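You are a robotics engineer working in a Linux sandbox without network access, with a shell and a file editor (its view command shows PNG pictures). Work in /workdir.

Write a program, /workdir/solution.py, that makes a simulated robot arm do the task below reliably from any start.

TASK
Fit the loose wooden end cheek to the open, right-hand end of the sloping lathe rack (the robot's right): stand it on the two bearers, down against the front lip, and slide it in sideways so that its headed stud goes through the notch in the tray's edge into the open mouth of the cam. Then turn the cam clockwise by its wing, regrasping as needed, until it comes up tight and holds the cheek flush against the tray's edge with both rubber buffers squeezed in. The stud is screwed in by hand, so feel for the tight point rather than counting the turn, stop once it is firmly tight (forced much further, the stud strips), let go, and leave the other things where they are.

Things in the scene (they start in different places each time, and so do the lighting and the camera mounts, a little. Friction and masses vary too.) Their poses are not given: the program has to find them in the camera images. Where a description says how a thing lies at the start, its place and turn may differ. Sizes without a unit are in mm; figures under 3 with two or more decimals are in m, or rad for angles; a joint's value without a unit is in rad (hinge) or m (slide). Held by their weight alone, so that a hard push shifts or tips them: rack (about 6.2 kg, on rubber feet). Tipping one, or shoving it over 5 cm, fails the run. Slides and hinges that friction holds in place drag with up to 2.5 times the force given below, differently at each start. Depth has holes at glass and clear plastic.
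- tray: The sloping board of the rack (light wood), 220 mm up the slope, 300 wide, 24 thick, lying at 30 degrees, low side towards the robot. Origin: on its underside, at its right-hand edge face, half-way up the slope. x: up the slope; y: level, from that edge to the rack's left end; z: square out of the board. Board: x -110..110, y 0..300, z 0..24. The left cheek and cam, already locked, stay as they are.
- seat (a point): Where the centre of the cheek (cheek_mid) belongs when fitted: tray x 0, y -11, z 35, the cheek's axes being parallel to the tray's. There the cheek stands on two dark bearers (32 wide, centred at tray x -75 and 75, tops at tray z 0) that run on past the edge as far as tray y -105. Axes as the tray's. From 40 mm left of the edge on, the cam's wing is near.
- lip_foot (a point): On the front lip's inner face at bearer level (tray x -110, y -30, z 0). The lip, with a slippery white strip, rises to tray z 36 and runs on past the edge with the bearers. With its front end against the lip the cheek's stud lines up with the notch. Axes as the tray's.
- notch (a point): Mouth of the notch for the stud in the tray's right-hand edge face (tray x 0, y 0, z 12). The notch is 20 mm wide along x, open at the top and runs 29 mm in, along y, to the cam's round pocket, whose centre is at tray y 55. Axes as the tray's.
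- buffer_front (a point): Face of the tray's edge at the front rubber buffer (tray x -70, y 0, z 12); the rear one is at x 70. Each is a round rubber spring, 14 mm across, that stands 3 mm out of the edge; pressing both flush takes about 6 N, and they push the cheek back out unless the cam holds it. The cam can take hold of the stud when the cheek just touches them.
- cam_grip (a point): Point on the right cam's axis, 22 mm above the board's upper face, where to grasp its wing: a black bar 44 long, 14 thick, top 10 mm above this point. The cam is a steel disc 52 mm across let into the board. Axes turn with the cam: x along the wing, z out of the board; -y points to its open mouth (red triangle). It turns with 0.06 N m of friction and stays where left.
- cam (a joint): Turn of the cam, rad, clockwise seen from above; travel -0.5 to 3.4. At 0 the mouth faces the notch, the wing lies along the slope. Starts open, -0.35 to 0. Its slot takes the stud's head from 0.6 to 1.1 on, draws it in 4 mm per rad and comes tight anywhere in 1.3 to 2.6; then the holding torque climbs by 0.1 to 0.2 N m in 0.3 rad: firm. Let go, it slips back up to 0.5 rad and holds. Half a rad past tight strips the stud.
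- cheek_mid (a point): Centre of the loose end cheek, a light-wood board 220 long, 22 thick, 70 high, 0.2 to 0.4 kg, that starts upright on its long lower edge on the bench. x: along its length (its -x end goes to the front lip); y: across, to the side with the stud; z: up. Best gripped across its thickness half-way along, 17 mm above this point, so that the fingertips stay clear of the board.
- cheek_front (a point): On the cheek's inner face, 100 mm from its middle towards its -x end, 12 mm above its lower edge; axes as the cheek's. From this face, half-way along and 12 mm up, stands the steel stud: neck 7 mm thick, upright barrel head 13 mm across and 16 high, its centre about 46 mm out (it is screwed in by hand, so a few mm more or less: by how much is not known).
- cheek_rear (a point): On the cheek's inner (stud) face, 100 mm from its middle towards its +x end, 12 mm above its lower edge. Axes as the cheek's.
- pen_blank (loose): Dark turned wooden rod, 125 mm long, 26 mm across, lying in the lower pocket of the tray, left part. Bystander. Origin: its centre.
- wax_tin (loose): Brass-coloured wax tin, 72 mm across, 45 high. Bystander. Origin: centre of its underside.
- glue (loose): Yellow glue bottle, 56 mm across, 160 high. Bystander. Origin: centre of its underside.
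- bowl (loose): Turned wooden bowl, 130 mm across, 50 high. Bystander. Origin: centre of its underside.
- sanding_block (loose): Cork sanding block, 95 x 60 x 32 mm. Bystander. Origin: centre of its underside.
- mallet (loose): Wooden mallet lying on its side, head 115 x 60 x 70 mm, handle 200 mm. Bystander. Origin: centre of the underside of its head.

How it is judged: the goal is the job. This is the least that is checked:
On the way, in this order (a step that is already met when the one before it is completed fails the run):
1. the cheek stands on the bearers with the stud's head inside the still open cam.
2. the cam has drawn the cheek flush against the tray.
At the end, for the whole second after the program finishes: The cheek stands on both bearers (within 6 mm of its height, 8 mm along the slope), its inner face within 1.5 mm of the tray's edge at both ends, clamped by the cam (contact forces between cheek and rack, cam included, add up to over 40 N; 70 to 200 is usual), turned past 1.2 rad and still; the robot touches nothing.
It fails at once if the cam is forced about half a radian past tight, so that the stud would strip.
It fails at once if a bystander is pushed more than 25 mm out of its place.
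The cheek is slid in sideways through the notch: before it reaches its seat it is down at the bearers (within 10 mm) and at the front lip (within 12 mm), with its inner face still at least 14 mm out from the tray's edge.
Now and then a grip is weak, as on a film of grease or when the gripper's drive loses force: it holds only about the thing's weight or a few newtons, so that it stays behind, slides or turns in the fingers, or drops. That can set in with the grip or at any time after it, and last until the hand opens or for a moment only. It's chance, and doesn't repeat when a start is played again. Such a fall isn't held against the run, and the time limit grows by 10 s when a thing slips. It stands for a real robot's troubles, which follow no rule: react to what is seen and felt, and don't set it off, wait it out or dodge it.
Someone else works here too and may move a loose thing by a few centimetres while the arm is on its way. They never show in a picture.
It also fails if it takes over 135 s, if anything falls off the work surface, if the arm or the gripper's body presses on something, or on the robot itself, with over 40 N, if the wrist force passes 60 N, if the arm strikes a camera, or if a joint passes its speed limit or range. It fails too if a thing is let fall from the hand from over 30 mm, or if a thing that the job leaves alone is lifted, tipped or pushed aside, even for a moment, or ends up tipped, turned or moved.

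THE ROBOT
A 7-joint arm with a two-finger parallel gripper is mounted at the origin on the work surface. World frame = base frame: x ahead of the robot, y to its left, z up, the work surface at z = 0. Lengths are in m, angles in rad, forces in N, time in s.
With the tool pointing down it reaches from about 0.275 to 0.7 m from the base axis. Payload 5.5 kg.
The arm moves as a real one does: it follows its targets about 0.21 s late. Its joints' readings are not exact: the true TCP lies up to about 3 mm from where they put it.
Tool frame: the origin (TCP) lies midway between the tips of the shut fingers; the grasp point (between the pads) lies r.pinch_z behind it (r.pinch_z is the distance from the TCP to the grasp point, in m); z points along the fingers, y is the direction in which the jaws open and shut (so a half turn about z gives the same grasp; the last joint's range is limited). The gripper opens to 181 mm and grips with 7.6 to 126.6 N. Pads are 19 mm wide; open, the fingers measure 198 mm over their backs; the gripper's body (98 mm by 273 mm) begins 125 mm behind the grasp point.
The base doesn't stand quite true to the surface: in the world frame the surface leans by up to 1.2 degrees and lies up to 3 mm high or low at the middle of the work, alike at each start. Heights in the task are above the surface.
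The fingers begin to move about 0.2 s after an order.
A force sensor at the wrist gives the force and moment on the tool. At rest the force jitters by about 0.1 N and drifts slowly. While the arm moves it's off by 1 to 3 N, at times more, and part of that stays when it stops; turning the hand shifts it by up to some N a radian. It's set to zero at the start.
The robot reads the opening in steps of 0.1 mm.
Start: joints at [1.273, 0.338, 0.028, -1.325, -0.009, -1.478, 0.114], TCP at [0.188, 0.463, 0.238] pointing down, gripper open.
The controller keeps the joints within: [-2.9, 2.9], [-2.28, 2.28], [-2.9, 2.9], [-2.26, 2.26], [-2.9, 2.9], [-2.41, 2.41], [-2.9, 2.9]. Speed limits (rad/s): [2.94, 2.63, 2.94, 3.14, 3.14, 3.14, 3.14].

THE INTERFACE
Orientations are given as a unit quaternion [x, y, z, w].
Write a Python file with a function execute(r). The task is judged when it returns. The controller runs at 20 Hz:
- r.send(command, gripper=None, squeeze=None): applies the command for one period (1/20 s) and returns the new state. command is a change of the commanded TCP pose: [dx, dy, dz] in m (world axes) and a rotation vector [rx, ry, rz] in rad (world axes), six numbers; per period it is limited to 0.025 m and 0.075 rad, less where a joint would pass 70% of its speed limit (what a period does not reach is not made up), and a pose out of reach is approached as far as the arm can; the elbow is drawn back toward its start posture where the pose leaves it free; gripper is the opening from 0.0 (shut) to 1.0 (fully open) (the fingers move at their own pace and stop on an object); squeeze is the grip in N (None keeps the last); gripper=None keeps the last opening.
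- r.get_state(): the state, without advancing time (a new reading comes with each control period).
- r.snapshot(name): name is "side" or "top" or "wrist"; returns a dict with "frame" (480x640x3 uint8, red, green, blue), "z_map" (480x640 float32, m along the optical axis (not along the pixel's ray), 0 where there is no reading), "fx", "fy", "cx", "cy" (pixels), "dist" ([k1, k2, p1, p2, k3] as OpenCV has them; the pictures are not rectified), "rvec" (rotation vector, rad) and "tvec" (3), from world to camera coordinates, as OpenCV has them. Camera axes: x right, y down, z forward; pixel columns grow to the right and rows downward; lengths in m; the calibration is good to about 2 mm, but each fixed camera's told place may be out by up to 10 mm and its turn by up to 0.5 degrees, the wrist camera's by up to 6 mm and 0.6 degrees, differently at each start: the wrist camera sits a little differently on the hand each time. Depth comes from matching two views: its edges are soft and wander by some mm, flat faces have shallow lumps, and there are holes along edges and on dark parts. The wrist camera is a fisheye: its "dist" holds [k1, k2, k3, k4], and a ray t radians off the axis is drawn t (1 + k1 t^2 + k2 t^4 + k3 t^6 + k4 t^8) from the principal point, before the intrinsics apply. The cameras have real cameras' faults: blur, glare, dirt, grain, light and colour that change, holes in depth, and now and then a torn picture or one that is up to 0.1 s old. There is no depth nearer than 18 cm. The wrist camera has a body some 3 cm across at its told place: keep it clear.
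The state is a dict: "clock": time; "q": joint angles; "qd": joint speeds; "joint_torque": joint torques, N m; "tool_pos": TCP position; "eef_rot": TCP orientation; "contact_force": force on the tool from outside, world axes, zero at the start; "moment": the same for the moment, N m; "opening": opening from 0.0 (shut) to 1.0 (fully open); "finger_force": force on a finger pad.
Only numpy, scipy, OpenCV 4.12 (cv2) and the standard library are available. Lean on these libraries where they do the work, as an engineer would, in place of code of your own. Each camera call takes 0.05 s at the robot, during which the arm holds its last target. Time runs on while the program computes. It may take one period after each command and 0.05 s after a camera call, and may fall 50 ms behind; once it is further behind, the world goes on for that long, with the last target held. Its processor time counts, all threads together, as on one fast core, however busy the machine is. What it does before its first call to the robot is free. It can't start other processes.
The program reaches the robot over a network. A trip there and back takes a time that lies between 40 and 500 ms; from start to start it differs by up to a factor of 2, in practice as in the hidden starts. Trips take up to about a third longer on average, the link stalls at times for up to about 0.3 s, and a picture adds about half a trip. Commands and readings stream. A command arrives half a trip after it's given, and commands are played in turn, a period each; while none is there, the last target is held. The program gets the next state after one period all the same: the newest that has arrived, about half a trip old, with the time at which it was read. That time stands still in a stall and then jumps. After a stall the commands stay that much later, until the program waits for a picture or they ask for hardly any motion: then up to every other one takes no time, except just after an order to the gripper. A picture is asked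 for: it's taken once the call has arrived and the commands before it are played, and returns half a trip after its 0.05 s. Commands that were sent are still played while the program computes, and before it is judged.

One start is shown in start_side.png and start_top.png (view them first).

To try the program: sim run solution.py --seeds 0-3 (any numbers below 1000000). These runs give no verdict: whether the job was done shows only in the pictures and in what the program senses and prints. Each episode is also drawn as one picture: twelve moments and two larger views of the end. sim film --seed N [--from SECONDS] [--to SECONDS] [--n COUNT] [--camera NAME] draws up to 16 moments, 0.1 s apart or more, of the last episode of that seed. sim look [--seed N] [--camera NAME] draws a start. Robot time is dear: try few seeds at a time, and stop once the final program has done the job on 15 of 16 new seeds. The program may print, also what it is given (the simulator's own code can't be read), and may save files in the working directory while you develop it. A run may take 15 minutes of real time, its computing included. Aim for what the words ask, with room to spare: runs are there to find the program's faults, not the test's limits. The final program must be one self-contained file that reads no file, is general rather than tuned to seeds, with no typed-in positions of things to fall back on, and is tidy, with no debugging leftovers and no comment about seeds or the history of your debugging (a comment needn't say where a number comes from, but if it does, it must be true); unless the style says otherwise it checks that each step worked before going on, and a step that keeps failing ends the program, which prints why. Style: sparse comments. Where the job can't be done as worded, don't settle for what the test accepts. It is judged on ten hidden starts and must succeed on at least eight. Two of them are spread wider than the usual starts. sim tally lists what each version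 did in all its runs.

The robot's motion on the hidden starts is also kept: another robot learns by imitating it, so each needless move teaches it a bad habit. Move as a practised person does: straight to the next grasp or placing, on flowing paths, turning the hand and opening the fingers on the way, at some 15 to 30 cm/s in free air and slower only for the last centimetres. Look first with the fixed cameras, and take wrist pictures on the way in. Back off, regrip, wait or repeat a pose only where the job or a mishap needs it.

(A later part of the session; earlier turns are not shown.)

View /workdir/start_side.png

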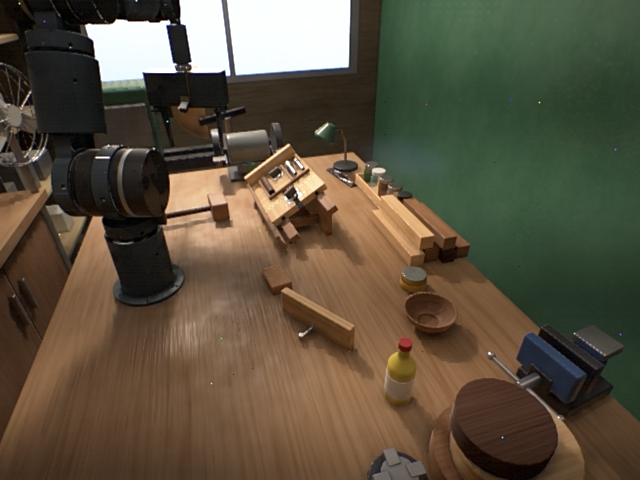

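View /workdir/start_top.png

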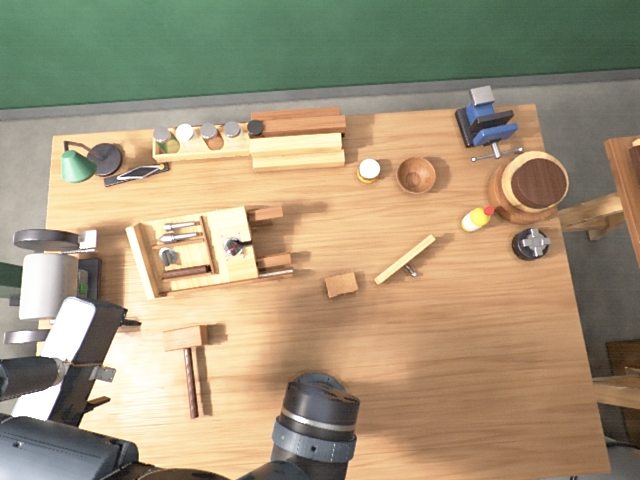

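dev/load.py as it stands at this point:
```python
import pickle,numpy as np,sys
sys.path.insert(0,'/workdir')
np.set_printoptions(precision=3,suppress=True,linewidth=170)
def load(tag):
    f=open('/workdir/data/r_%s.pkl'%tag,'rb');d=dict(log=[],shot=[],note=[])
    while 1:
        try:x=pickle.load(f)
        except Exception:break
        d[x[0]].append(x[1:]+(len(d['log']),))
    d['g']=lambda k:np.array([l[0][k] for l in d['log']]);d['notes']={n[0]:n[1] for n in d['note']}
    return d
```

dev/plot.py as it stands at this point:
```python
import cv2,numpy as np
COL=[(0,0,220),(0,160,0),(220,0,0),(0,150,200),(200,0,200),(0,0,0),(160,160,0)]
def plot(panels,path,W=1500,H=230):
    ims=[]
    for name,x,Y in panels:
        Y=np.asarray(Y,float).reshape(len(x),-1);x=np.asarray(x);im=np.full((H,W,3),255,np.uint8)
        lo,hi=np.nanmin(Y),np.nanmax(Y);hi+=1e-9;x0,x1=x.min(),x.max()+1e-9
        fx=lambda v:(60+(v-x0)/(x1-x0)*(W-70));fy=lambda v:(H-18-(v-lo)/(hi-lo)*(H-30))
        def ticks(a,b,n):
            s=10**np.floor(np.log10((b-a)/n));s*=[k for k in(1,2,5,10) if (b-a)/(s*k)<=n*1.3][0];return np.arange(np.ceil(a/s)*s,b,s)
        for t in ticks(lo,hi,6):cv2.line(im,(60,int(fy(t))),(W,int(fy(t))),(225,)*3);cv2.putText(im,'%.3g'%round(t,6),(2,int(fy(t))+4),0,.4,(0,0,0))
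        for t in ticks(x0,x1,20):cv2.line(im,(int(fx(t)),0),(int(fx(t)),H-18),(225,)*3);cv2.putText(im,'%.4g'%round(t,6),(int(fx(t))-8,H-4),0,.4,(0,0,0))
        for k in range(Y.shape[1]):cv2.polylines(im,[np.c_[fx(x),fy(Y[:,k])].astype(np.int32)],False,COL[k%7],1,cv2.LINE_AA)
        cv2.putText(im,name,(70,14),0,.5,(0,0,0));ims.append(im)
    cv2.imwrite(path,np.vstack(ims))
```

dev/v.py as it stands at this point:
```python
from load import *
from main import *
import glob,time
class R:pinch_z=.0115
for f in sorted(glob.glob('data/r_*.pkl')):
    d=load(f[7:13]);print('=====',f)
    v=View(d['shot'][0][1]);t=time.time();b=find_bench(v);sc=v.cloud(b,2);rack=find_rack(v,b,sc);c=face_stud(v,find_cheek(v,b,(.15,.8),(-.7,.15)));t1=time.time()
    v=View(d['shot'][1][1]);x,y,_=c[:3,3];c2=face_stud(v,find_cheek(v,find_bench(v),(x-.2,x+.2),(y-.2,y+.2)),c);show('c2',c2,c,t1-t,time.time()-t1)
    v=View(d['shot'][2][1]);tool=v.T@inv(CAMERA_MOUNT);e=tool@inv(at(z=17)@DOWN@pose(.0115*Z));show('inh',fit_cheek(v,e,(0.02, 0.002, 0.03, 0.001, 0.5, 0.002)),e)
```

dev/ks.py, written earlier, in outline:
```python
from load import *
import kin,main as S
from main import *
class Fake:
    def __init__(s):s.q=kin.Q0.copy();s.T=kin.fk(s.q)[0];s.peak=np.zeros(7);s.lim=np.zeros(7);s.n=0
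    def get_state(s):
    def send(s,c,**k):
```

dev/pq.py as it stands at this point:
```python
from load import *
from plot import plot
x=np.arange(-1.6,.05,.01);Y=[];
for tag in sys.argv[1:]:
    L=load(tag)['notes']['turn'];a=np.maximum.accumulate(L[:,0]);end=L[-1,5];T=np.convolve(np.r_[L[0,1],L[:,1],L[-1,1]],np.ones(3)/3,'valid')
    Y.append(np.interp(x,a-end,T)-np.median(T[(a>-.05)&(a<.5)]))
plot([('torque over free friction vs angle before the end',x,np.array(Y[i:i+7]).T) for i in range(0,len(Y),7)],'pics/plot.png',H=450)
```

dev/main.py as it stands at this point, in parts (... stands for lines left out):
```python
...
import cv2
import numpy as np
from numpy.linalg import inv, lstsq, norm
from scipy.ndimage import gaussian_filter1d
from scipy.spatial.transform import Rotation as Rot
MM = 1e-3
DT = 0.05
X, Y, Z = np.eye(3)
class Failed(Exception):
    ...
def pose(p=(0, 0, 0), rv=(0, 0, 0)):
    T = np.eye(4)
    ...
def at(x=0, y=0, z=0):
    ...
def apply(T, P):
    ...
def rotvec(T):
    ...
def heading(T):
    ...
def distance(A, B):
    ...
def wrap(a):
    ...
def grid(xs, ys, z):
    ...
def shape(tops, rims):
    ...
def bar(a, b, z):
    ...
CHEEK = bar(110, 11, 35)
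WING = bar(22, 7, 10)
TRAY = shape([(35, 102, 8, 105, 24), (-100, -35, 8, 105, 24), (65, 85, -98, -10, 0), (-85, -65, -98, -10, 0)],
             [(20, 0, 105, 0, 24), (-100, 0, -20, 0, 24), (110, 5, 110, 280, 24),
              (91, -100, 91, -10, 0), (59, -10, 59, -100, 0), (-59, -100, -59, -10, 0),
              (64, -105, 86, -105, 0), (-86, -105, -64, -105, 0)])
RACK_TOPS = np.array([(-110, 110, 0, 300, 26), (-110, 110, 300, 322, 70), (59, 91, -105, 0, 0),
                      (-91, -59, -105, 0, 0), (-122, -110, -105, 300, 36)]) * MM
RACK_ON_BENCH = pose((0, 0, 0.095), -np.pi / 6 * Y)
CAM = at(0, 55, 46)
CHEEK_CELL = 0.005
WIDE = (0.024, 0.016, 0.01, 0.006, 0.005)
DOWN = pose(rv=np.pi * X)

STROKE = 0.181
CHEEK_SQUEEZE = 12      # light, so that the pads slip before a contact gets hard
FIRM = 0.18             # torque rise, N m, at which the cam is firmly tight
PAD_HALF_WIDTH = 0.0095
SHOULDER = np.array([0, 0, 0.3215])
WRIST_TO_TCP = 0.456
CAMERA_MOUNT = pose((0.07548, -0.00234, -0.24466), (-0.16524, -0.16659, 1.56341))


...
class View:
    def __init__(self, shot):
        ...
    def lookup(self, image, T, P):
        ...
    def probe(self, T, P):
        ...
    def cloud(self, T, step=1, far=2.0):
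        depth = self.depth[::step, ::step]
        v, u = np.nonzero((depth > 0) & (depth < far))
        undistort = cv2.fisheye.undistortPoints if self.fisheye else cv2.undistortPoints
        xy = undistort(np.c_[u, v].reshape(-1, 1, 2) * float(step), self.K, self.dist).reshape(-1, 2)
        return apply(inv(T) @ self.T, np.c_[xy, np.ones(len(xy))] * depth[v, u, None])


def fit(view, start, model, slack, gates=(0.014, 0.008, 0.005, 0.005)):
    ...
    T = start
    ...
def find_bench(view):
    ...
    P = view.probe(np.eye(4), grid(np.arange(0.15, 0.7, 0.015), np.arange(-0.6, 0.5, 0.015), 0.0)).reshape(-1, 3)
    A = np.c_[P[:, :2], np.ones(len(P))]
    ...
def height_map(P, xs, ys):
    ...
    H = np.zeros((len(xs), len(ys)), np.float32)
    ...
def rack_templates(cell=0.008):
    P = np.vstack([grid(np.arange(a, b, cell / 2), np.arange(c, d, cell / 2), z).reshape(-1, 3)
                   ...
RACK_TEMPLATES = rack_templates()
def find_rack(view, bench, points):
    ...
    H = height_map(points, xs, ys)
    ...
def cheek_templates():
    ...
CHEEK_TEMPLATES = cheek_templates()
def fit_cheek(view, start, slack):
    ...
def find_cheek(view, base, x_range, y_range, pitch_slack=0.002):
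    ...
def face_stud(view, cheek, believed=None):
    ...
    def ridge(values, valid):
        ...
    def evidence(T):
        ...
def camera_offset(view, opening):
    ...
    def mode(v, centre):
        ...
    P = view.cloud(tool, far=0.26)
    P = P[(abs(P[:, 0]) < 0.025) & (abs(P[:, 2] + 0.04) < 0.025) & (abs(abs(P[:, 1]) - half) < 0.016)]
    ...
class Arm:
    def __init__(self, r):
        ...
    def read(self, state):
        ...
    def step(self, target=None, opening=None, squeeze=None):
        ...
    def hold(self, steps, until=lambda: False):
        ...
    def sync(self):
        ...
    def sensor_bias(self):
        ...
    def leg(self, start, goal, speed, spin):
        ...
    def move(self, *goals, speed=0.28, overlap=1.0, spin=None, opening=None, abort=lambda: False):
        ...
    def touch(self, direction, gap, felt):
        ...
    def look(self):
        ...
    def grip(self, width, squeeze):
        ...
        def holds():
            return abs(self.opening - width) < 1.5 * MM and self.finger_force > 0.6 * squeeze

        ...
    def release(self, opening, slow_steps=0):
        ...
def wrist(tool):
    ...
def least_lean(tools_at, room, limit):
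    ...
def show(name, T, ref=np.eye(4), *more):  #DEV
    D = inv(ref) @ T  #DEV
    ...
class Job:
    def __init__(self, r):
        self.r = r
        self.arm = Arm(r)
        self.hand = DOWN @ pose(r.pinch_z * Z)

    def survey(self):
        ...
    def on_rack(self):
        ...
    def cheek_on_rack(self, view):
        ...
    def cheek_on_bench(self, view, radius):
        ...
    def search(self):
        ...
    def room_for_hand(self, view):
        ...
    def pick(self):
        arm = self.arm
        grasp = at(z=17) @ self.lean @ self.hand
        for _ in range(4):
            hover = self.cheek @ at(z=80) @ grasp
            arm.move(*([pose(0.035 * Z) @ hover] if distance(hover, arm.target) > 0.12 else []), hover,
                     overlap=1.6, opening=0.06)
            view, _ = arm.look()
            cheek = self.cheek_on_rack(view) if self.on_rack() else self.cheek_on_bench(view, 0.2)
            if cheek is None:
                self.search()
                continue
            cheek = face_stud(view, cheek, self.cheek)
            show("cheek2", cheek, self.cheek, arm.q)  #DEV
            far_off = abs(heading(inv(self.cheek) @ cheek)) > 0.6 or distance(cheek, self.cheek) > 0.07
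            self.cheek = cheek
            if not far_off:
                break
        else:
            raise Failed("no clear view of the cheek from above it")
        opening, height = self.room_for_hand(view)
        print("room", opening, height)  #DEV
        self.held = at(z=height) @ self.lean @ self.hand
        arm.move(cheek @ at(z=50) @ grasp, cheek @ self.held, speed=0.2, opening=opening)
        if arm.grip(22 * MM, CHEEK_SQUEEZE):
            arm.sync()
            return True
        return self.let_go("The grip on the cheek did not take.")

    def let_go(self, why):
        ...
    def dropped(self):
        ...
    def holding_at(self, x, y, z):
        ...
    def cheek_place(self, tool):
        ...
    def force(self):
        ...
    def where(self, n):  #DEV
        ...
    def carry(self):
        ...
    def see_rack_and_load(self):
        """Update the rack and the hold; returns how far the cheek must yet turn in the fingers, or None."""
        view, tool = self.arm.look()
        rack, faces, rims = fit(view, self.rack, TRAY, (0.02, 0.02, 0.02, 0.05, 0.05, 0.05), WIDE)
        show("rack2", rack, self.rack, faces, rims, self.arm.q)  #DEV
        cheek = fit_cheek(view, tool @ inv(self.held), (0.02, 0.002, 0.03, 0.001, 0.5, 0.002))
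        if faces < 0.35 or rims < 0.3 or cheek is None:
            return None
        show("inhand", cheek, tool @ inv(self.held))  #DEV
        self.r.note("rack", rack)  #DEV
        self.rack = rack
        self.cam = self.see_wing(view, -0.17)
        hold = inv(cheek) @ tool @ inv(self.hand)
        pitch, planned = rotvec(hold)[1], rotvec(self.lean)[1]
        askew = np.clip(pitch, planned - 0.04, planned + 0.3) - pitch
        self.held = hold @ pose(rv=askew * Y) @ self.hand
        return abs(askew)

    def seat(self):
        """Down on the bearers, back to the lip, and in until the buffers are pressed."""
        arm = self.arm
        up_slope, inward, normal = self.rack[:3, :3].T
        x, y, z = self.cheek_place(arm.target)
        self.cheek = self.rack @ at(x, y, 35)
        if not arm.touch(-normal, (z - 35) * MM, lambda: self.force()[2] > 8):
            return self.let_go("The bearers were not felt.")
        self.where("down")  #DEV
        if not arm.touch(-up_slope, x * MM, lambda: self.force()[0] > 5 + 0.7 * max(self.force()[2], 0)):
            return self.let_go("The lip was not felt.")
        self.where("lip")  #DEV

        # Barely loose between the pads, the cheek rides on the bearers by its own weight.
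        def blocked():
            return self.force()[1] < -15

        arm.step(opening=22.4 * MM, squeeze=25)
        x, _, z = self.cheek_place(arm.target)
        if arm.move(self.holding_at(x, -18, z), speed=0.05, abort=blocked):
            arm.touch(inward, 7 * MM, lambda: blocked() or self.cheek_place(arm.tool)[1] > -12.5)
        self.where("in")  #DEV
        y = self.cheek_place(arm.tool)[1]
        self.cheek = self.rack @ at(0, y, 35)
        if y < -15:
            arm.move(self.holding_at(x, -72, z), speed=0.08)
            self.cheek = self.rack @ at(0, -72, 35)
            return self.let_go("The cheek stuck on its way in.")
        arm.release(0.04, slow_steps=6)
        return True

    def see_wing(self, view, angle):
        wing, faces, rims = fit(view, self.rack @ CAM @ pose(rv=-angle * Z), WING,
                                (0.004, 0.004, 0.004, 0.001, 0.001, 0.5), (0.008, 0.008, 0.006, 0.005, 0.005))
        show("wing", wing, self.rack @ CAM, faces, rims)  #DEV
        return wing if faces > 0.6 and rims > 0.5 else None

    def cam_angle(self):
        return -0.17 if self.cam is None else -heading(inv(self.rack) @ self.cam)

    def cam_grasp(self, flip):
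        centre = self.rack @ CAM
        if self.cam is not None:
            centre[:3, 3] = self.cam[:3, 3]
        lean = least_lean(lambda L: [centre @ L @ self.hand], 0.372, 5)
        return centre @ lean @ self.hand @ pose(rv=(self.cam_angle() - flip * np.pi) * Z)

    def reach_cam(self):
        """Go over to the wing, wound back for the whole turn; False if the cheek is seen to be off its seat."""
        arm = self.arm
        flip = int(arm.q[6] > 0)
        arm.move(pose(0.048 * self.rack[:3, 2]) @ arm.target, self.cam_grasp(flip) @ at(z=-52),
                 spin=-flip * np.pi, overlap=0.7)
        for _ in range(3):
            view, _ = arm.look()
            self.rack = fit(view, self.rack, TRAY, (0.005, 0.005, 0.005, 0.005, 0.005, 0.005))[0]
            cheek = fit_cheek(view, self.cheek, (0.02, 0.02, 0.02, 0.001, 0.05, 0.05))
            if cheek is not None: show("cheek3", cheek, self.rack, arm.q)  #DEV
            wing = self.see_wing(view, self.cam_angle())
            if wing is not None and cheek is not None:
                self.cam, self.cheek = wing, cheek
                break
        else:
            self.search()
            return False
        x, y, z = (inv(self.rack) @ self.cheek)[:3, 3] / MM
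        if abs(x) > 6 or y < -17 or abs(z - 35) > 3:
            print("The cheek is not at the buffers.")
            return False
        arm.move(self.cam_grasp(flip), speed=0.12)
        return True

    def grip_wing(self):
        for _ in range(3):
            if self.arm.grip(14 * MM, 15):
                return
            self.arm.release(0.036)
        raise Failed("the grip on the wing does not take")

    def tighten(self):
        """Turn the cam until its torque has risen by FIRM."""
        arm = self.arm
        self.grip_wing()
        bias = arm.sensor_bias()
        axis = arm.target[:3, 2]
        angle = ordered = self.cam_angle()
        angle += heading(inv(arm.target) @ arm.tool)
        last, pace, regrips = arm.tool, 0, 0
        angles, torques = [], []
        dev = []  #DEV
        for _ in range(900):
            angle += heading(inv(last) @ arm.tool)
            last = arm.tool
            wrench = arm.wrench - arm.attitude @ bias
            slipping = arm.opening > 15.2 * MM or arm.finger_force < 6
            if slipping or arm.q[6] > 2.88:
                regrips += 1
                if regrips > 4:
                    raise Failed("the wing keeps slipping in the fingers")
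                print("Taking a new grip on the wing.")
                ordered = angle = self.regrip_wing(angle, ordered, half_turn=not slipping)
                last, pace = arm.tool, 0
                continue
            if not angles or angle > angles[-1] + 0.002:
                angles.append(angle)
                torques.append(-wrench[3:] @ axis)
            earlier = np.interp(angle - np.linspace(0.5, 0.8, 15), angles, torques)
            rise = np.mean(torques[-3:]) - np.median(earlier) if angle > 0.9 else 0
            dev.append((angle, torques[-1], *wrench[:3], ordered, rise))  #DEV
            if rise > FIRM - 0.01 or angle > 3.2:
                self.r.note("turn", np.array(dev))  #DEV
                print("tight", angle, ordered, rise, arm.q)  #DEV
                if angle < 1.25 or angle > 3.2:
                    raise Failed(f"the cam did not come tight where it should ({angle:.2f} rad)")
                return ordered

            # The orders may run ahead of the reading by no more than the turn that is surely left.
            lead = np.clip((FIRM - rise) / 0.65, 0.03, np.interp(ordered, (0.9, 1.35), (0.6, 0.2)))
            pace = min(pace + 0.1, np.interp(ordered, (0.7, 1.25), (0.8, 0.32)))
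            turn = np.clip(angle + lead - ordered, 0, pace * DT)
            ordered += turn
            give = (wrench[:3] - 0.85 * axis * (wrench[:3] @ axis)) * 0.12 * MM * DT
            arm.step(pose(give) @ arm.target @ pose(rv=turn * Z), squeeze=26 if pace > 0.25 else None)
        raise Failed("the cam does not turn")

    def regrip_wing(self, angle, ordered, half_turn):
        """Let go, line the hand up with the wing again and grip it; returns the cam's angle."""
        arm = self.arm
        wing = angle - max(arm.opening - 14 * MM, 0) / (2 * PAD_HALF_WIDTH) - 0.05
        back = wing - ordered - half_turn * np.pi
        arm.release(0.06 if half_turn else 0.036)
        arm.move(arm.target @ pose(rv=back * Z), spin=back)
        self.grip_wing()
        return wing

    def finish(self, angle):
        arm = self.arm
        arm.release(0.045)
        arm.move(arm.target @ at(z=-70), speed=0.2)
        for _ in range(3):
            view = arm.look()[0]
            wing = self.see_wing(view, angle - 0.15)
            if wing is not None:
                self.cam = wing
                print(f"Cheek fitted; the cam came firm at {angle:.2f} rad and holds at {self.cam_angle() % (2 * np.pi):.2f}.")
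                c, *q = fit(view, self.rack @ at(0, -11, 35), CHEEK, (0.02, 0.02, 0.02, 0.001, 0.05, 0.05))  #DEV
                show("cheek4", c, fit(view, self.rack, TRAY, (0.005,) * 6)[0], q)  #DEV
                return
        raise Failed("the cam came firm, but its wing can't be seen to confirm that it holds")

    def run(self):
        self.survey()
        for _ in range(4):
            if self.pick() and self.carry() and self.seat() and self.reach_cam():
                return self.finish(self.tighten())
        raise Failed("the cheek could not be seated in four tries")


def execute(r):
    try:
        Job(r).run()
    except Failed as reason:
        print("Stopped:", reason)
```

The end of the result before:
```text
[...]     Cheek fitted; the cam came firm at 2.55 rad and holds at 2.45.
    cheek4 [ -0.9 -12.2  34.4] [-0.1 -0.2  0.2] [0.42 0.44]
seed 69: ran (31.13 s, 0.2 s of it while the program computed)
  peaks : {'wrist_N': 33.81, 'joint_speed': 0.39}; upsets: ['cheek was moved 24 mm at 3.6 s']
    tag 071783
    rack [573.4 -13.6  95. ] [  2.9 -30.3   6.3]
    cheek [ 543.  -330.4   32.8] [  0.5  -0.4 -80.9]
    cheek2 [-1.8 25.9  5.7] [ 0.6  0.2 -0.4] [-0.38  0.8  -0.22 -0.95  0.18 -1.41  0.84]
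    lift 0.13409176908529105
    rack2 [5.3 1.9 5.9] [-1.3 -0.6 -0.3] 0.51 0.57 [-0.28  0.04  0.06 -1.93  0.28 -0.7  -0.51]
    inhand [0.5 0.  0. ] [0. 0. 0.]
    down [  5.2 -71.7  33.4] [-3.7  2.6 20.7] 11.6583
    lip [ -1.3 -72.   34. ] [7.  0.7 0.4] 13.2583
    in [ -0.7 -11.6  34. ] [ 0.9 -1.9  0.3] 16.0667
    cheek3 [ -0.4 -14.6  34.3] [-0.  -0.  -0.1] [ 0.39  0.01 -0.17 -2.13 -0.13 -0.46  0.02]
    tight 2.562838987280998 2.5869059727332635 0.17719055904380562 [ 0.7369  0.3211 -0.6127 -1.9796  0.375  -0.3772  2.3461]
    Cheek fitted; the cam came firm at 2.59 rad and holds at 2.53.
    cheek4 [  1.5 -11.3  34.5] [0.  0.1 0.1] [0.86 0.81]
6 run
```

```bash
cd /workdir; grep -E "^seed.*ran|lean" dev/all.txt | sed 's/np.float64//g;s/\(\.[0-9][0-9][0-9]\)[0-9]*/\1/g;s/ran.*//' | paste -sd' ' | sed 's/seed/\n/g'; cat > dev/v.py <<'E'
from load import *
from plot import plot
d=load(sys.argv[1]);g=d['g'];t=g('clock');k=(t>float(sys.argv[2]))&(t<float(sys.argv[3]))
plot([('F',t[k],g('contact_force')[k]),('z',t[k],g('tool_pos')[k,2]),('xy',t[k],g('tool_pos')[k,:2]-g('tool_pos')[k][0,:2]),('ff',t[k],np.c_[g('finger_force'),g('opening')*181][k].clip(0,40))],'pics/plot.png')
E
python3 dev/v.py 084660 6 17
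```

View /workdir/pics/plot.png

```text

 25:      lean 0 [(0.397), (0.401)]     lean 0 [(0.428)]     lean 0 [(0.431)] 
 30:      lean 0 [(0.413), (0.398)]     lean 0 [(0.402)]     lean 0 [(0.403)] 
 31:      lean 9 [(0.401), (0.418)]     lean 0 [(0.382)]     lean 0 [(0.379)] 
 32:      lean 0 [(0.422), (0.443)]     lean 0 [(0.474)]     lean 0 [(0.474)] 
 33:      lean 0 [(0.427), (0.443)]     lean 0 [(0.469)]     lean 0 [(0.468)] 
 34:      lean 9 [(0.397), (0.396)]     lean 4 [(0.373)]     lean 4 [(0.373)] 
 35:      lean 1 [(0.399), (0.398)]     lean 0 [(0.403)]     lean 0 [(0.402)] 
 41:      lean 4 [(0.409), (0.400)]     lean 0 [(0.376)]     lean 0 [(0.372)] 
 66:      lean 10 [(0.386), (0.401)]     lean 0 [(0.375)]     lean 0 [(0.375)] 
 68:      lean 8 [(0.401), (0.407)]     lean 2 [(0.372)]     lean 2 [(0.372)] 
 54:      lean 0 [(0.430), (0.420)]     lean 0 [(0.415)]     lean 0 [(0.413)] 
 56:      lean 0 [(0.405), (0.398)]     lean 0 [(0.397)]     lean 0 [(0.398)] 
 69:      lean 1 [(0.414), (0.395)]     lean 0 [(0.377)]     lean 0 [(0.376)]
```

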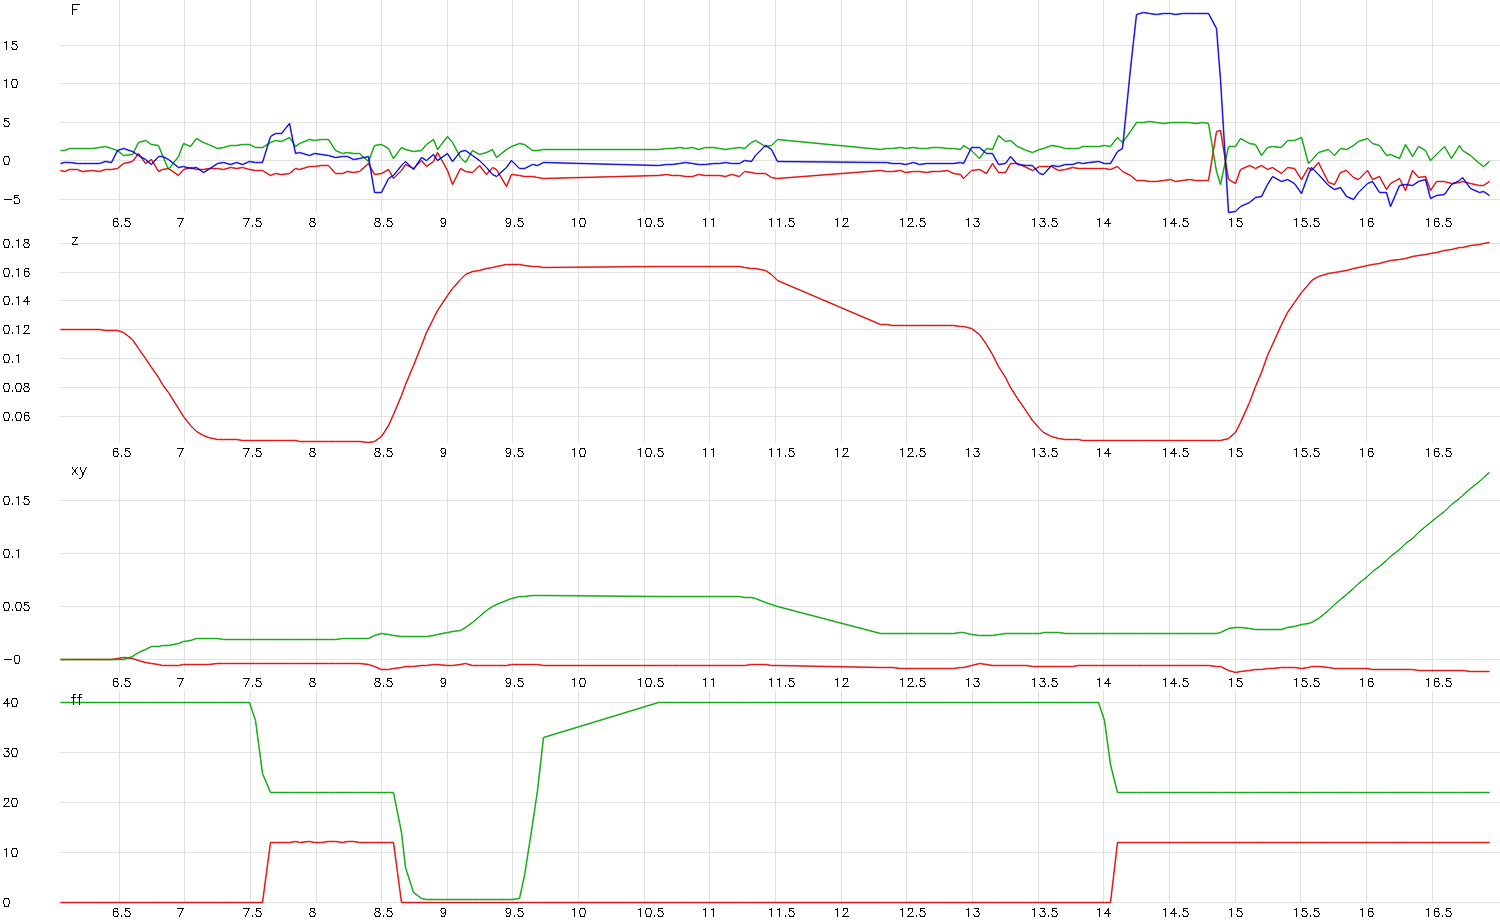

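```bash
cd /workdir; cat > dev/v.py <<'E'
from load import *
from main import *
for tag in sys.argv[1:]:
    d=load(tag);g=d['g'];t=g('clock');L=d['notes']['turn'];e=[n[2] for n in d['note'] if n[0]=='turn'][0];k=slice(e-len(L),e+8)
    F=g('contact_force');R=Rot.from_quat(g('eef_rot')).as_matrix();free=g('finger_force')==0
    A=np.concatenate([R,np.tile(np.eye(3),(len(t),1,1))],2);x=np.linalg.lstsq(A[free].reshape(-1,6),F[free].ravel(),rcond=None)[0];F=F-A@x;n=norm(F,axis=1)
    print(tag,'peak %.0f at %.1f'%(n.max(),t[n.argmax()]),(F[n.argmax()]@R[n.argmax()]).round(0),'turn %.1f..%.1f'%(t[k][0],t[e]),'Fturn %.0f'%n[k].max(),'open',(g('opening')[k].max()*181).round(1),'T %.2f'%L[:,1].max(),'free %.2f'%np.median(L[:40,1][20:]),'max rise early %.3f'%L[L[:,0]<L[-1,0]-.5,6].max(), 'ff',g('finger_force')[k].min().round(1))
E
python3 dev/v.py 039914 062306 084660 069942 039049 071783 066789 083259 076951 056344 108532 060549
```

```text
039914 peak 35 at 26.0 [-12.  11. -31.] turn 25.2..31.1 Fturn 35 open 14.0 T 0.30 free 0.10 max rise early 0.028 ff 15.0
062306 peak 25 at 14.2 [  2.   0. -25.] turn 25.2..32.5 Fturn 15 open 14.0 T 0.32 free 0.12 max rise early 0.032 ff 15.0
084660 peak 25 at 26.5 [ 10.  17. -15.] turn 33.3..40.1 Fturn 15 open 14.2 T 0.36 free 0.13 max rise early 0.033 ff 15.0
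069942 peak 25 at 11.9 [ -0.  -1. -25.] turn 20.5..26.3 Fturn 23 open 14.0 T 0.36 free 0.14 max rise early 0.044 ff 14.9
039049 peak 31 at 29.1 [ -4.  -3. -30.] turn 21.7..29.3 Fturn 31 open 14.0 T 0.27 free 0.08 max rise early 0.027 ff 15.0
071783 peak 35 at 27.3 [ -6.   2. -35.] turn 19.9..27.8 Fturn 35 open 14.3 T 0.35 free 0.11 max rise early 0.043 ff 14.6
066789 peak 29 at 14.9 [29.  0. -4.] turn 24.3..33.7 Fturn 27 open 14.0 T 0.22 free 0.07 max rise early 0.015 ff 14.4
083259 peak 26 at 11.4 [ -0.   3. -26.] turn 22.3..31.0 Fturn 20 open 14.1 T 0.25 free 0.11 max rise early 0.034 ff 14.8
076951 peak 26 at 14.8 [26.  1. -3.] turn 24.3..34.9 Fturn 24 open 14.4 T 0.22 free 0.07 max rise early 0.035 ff 14.5
056344 peak 28 at 14.2 [  8.  -0. -27.] turn 25.0..36.0 Fturn 23 open 14.0 T 0.24 free 0.08 max rise early 0.017 ff 14.8
108532 peak 23 at 13.3 [ -4.  -1. -23.] turn 24.4..30.1 Fturn 17 open 14.7 T 0.34 free 0.18 max rise early 0.029 ff 15.0
060549 peak 29 at 30.2 [  2.  -5. -28.] turn 22.7..29.7 Fturn 17 open 14.0 T 0.30 free 0.14 max rise early 0.033 ff 15.0
```

```bash
cd /workdir; cat > dev/v.py <<'E'
from load import *
from main import *
from plot import plot
P=[]
for tag in sys.argv[1:]:
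    d=load(tag);g=d['g'];t=g('clock');L=d['notes']['turn'];e=[n[2] for n in d['note'] if n[0]=='turn'][0];k=slice(e-len(L)-12,e+20)
    F=g('contact_force');R=Rot.from_quat(g('eef_rot')).as_matrix();free=g('finger_force')==0
    A=np.concatenate([R,np.tile(np.eye(3),(len(t),1,1))],2);x=np.linalg.lstsq(A[free].reshape(-1,6),F[free].ravel(),rcond=None)[0];F=F-A@x
    P+=[('F tray',t[k],F[k]@d['notes']['rack'][:3,:3]),('qd',t[k],g('qd')[k,:6].clip(-.06,.06))]
plot(P,'pics/plot.png')
E
python3 dev/v.py 039914 071783 039049
```

View /workdir/pics/plot.png

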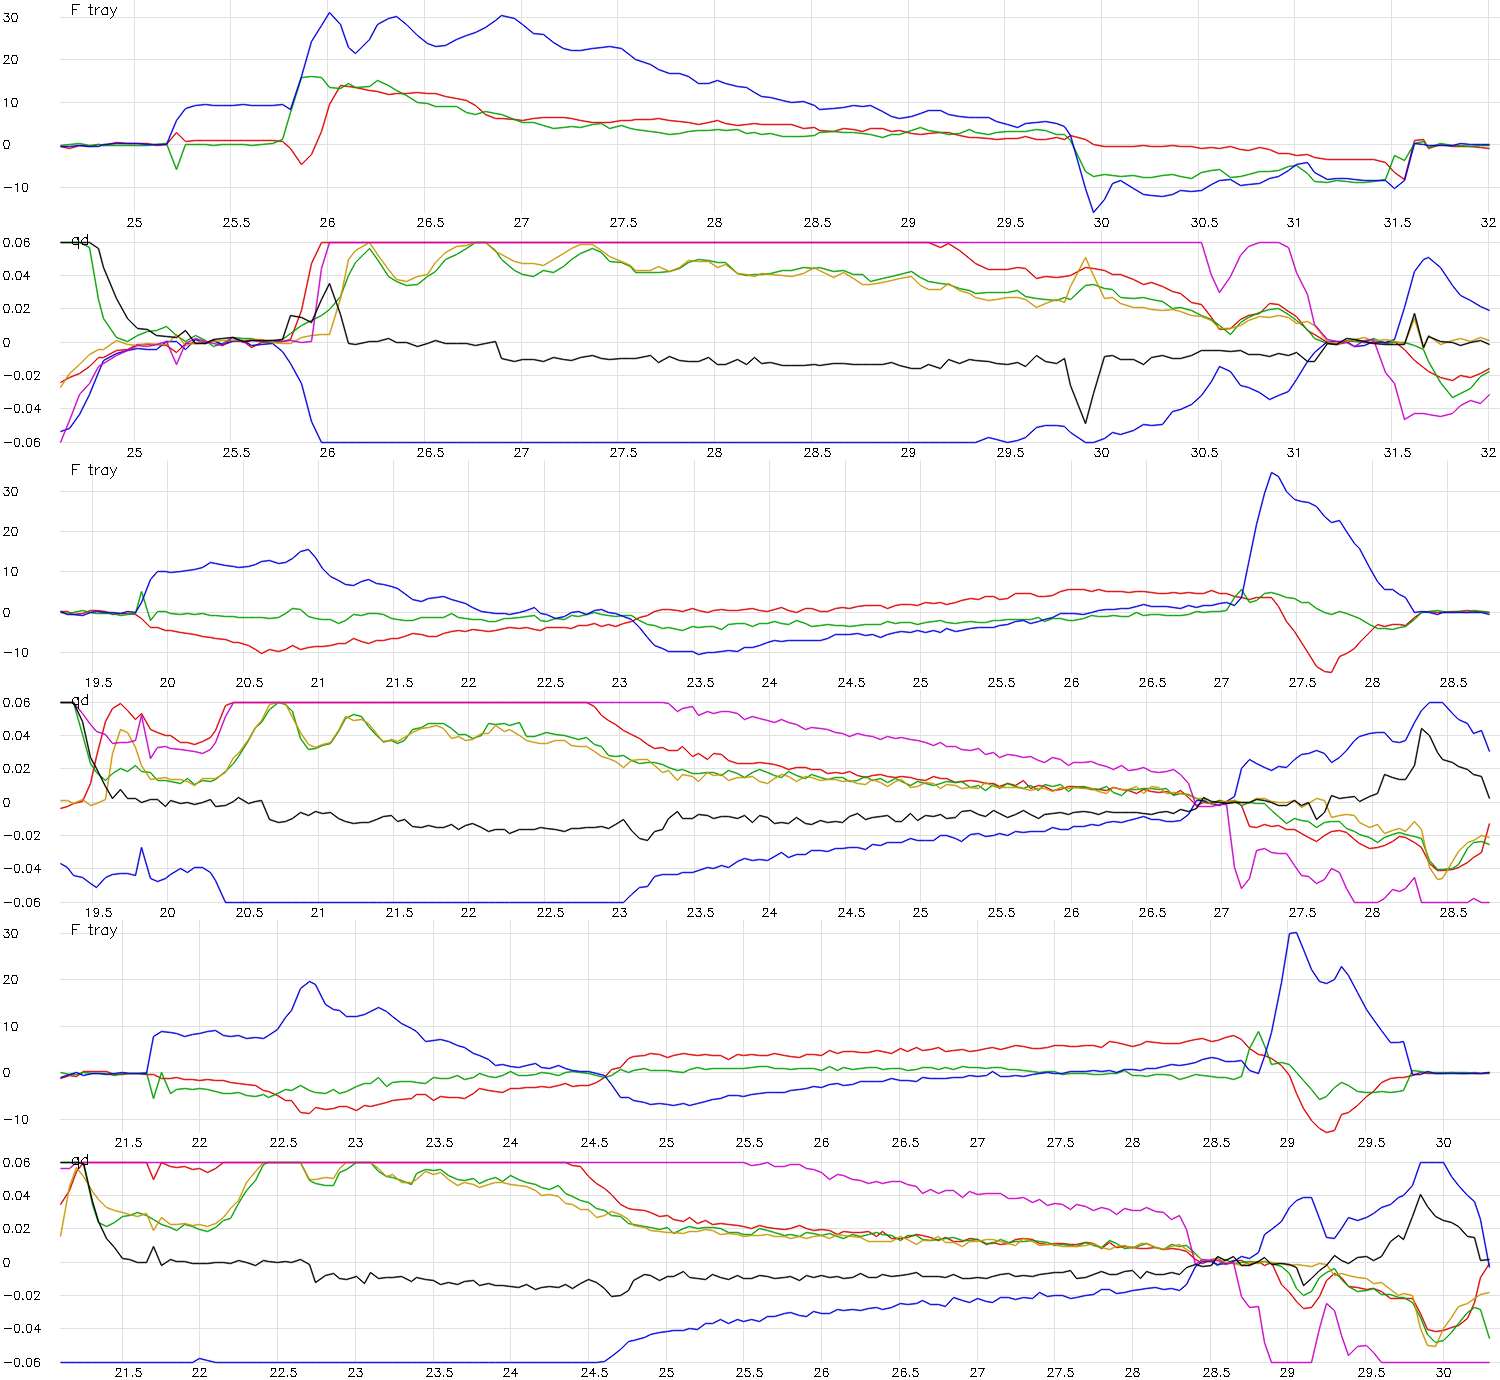

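```bash
cd /workdir; python3 - <<'E'
s=open('dev/main.py').read()
def sub(a,b,new):
    global s
    i=s.index(a);j=s.index(b,i);s=s[:i]+new+s[j:]
def rep(a,b):
    global s
    assert a in s,a
    s=s.replace(a,b)
rep('''        undistort = cv2.fisheye''','''        if not len(v):
            return np.zeros((0, 3))
        undistort = cv2.fisheye''')
rep("abs(self.opening - width) < 1.5 * MM","abs(self.opening - width) < 2.5 * MM")
rep('''            arm.sync()
            return True
''','''            arm.sync()
            self.shifted = False
            return True
''')
rep('''        self.held = hold @ pose(rv=askew * Y) @ self.hand
''','''        self.shifted = abs(pitch - planned) > 0.12 or abs(hold[0, 3]) > 0.02 or hold[2, 3] > 0.028
        self.held = hold @ pose(rv=askew * Y) @ self.hand
''')
rep('''        self.where("down")  #DEV
''','''        self.where("down")  #DEV
        if self.shifted:
            return self.let_go("The cheek has shifted in the fingers.")
''')
sub("    def see_wing(","def execute",'''    def see_wing(self, view, angle):
        wing, faces, rims = fit(view, self.rack @ CAM @ pose(rv=-angle * Z), WING,
                                (0.004, 0.004, 0.004, 0.001, 0.001, 0.5), (0.008, 0.008, 0.006, 0.005, 0.005))
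        show("wing", wing, self.rack @ CAM, faces, rims)  #DEV
        return wing if faces > 0.6 and rims > 0.5 else None

    def cam_angle(self):
        return OPEN_CAM if self.cam is None else -heading(inv(self.rack) @ self.cam)

    def cam_grasp(self, flip):
        centre = self.rack @ CAM
        if self.cam is not None:
            centre[:3, 3] = self.cam[:3, 3]
        lean = least_lean(lambda L: [centre @ L @ self.hand], 0.37, 5)
        return centre @ lean @ self.hand @ pose(rv=(self.cam_angle() - flip * np.pi) * Z)

    def reach_cam(self):
        """Go over to the wing, wound back for the whole turn; False if the cheek is seen to be off its seat."""
        arm = self.arm
        flip = int(arm.q[6] > 0)
        arm.move(pose(0.048 * self.rack[:3, 2]) @ arm.target, self.cam_grasp(flip) @ at(z=-52),
                 spin=-flip * np.pi, overlap=0.7)
        for _ in range(3):
            view, _ = arm.look()
            self.rack = fit(view, self.rack, TRAY, [0.005] * 6)[0]
            cheek = fit_cheek(view, self.cheek, (0.02, 0.02, 0.02, 0.001, 0.05, 0.05))
            wing = self.see_wing(view, self.cam_angle())
            if wing is not None and cheek is not None:
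                self.cam, self.cheek = wing, cheek
                break
        else:
            arm.move(arm.target @ at(z=-35))
            self.search()
            return False
        x, y, z = (cheek[:3, 3] - wing[:3, 3]) @ self.rack[:3, :3] / MM + CAM[:3, 3] / MM
        print("cheek3", np.round([x, y, z], 1), arm.q)  #DEV
        if abs(x) > 6 or y < -15.5 or abs(z - 35) > 4:
            print("The cheek is not at the buffers.")
            return False
        arm.move(self.cam_grasp(flip), speed=0.12)
        return True

    def grip_wing(self):
        for _ in range(3):
            if self.arm.grip(WING_WIDTH, 15):
                return
            self.arm.release(0.036)
        raise Failed("the grip on the wing does not take")

    def regrip_wing(self, back):
        """Let go, turn the hand back, and grip again."""
        print("Taking a new grip on the wing.")
        self.arm.release(0.06 if back > 1 else 0.04)
        self.arm.move(self.arm.target @ pose(rv=-back * Z), spin=-back)
        self.grip_wing()

    def turn_cam(self):
        """Turn until the torque has risen by FIRM or the travel is used up; returns the cam's angle."""
        arm = self.arm
        self.grip_wing()
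        bias = arm.sensor_bias()
        axis = arm.target[:3, 2]
        snug = WING_WIDTH + 0.022 * norm(np.cross(axis, self.rack[:3, 2]))
        ordered = start = self.cam_angle()
        pace, regrips = 0, 0
        angles, torques = [], []
        dev = []  #DEV
        for _ in range(900):
            angle = ordered + heading(inv(arm.target) @ arm.tool)
            wrench = arm.wrench - arm.attitude @ bias
            slipping = arm.opening > snug + 1.3 * MM or arm.finger_force < 6
            if slipping or arm.q[6] > 2.88:
                regrips += 1
                if regrips > 4:
                    arm.release(0.04)
                    raise Failed("the wing keeps slipping in the fingers")
                wing = angle - max(arm.opening - snug, 0) / (2 * PAD_HALF_WIDTH) - 0.05
                self.regrip_wing(ordered - wing + (0 if slipping else np.pi))
                ordered, start, pace = wing, wing, 0
                continue

            # Only readings taken while the cam advances show its torque.
            if angle > max([start + 0.05] + angles[-1:]) + 0.002:
                angles.append(angle)
                torques.append(-wrench[3:] @ axis)
            rise = 0
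            if angles:
                earlier = np.interp(angles[-1] - np.linspace(0.5, 0.8, 15), angles, torques)
                rise = np.mean(torques[-3:]) - np.median(earlier)
                dev.append((angle, torques[-1], *wrench[:3], ordered, rise))  #DEV
            if rise > FIRM - 0.01 or angle > LAST_TIGHT:
                self.r.note("turn", np.array(dev))  #DEV
                print("tight", angle, ordered, rise, arm.q)  #DEV
                return ordered

            # The orders run ahead of the readings by no more than the turn that is surely left.
            lead = np.clip((FIRM - rise) / 0.65, 0.03, np.interp(ordered, (0.9, 1.35), (0.6, 0.22)))
            pace = min(pace + 0.1, np.interp(ordered, (0.7, 1.25), (0.8, 0.35)))
            turn = np.clip(angle + lead - ordered, 0, pace * DT)
            ordered += turn
            give = (wrench[:3] - 0.85 * axis * (wrench[:3] @ axis)) * 0.12 * MM * DT
            firmer = ordered > 0.7 and arm.finger_force < 20
            arm.step(pose(give) @ arm.target @ pose(rv=turn * Z), squeeze=24 if firmer else None)
        arm.release(0.04)
        raise Failed("the cam does not turn")

    def lock(self):
        """Tighten the cam and see that it holds; if it misses the stud, open it again."""
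        arm = self.arm
        angle = self.turn_cam()
        if not FIRST_TIGHT < angle < LAST_TIGHT:
            arm.step(squeeze=15)
            arm.move(arm.target @ pose(rv=(OPEN_CAM - angle) * Z), spin=OPEN_CAM - angle)
            self.cam = None
            return self.let_go(f"The cam did not take the stud (stopped at {angle:.2f} rad).")
        arm.release(0.045)
        arm.move(arm.target @ at(z=-70), speed=0.2)
        for slip in (0.05, 0.3, 0.5):
            self.cam = self.see_wing(arm.look()[0], angle - slip)
            if self.cam is not None and self.cam_angle() % (2 * np.pi) > max(1.2, angle - 0.6):
                print(f"Cheek fitted: the cam came firm at {angle:.2f} rad "
                      f"and holds at {self.cam_angle() % (2 * np.pi):.2f} rad.")
                return True
        raise Failed("the cam came firm, but is not seen to hold")

    def run(self):
        self.survey()
        for _ in range(4):
            if self.pick() and self.carry() and self.seat() and self.reach_cam() and self.lock():
                return
        raise Failed("the cheek could not be fitted in four tries")


''')
rep("self.see_wing(view, -0.17)","self.see_wing(view, OPEN_CAM)")
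rep('''FIRM = 0.18 ''','''WING_WIDTH = 0.014
OPEN_CAM, FIRST_TIGHT, LAST_TIGHT = -0.17, 1.3, 3.1
FIRM = 0.18 ''')
rep('''        self.hand = DOWN @ pose(r.pinch_z * Z)
''','''        self.hand = DOWN @ pose(r.pinch_z * Z)
        self.cam = None
''')
open('dev/main.py','w').write(s)
E
cat > dev/cc.py <<'E'
from ks import *
import main
main.print=lambda *a:0
B=np.array([(-110,110,0,322,-30,24),(-110,110,300,322,0,70),(59,91,-105,0,-40,0),(-91,-59,-105,0,-40,0),(-124,-110,-105,300,-20,36),(-22,22,33,77,24,56)])*1e-3
pts=np.array([(x,y,z) for x in np.linspace(-.11,.11,12) for y in(-.011,.011) for z in(-.035,.035)]+[(0,.066,-.031)])
def clr(P):
    lo,hi=B[:,::2],B[:,1::2];return norm(np.maximum(np.maximum(lo-P[:,None],P[:,None]-hi),0),axis=2).min()
rng=np.random.default_rng(1);u=rng.uniform;res=[]
while len(res)<150:
    f=Fake();j=Job(f);a=j.arm
    rx,ry,ra=u(.48,.64),u(-.04,.2),u(-.3,.3);cx,cy,ca=u(.38,.58),u(-.3,-.15),u(-np.pi,np.pi)
    j.rack=pose((rx,ry,0),ra*Z)@RACK_ON_BENCH;C=pose((cx,cy,.035),ca*Z)
    if min(clr(apply(inv(j.rack)@pose(h*Z)@C,pts)) for h in np.arange(0,.2,.02))<.015:continue
    j.lean=least_lean(lambda L:[j.rack@at(0,y,52)@L@j.hand for y in(-72,-11)],.395,10);j.held=G=at(z=17)@j.lean@j.hand
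    a.move(C@at(z=115)@G,C@at(z=80)@G,overlap=1.6);a.move(C@G);r0=f.rep()
    rk=apply(j.rack,np.vstack([grid(np.linspace(a_,b,9),np.linspace(c,d,20),z).reshape(-1,3) for a_,b,c,d,z in RACK_TOPS]))
    lift=np.clip(np.r_[rk[norm(rk[:,:2]-C[:2,3],axis=1)<.18,2],0].max()+.03,.115,.195)
    m=[]
    a.move(pose(lift*Z)@a.target,j.holding_at(20,-72,105),abort=lambda:m.append(clr(apply(inv(j.rack)@a.target@inv(G),pts)) if a.target[2,3]>.04+lift*.9 else 1))
    res.append((min(m),np.round([rx,ry,ra,cx,cy,ca,lift],2),r0,f.rep()))
for r in sorted(res,key=lambda r:r[0])[:6]:print(round(r[0],3),*r[1:])
print([r[1:] for r in res if float(r[2].split()[2][:4])>.7 or float(r[3].split()[2][:4])>.7])
E
python3 dev/cc.py
```

```text
0.0 [ 0.51  0.05 -0.16  0.55 -0.24  2.98  0.12] 4.7s pk 0.30(j7) q3 0.60 q4 1.74 q7  2.72| 3.4s pk 0.34(j7) q3 0.32 q4 2.03 q7  0.46|
0.006 [ 0.51  0.06 -0.02  0.56 -0.25 -3.01  0.12] 4.5s pk 0.31(j7) q3 0.57 q4 1.72 q7  2.42| 3.3s pk 0.35(j7) q3 0.26 q4 2.04 q7  0.21|
0.006 [ 0.5   0.19 -0.14  0.56 -0.16 -2.99  0.12] 4.4s pk 0.30(j7) q3 0.55 q4 1.66 q7  2.57| 3.2s pk 0.30(j7) q3 0.29 q4 2.10 q7  1.03|
0.013 [ 0.49  0.    0.1   0.49 -0.28  2.84  0.12] 4.8s pk 0.29(j7) q3 0.63 q4 1.74 q7  2.75| 3.7s pk 0.39(j7) q3 0.36 q4 1.97 q7 -0.27|
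0.016 [ 0.51  0.08 -0.07  0.5  -0.23 -2.91  0.12] 4.4s pk 0.28(j7) q3 0.60 q4 1.76 q7  2.22| 3.2s pk 0.32(j7) q3 0.32 q4 2.02 q7  0.38|
0.02 [ 0.49  0.   -0.18  0.49 -0.23  2.87  0.17] 4.8s pk 0.30(j7) q3 0.64 q4 1.75 q7  2.78| 3.7s pk 0.36(j7) q3 0.38 q4 2.05 q7  0.33|
[]
```

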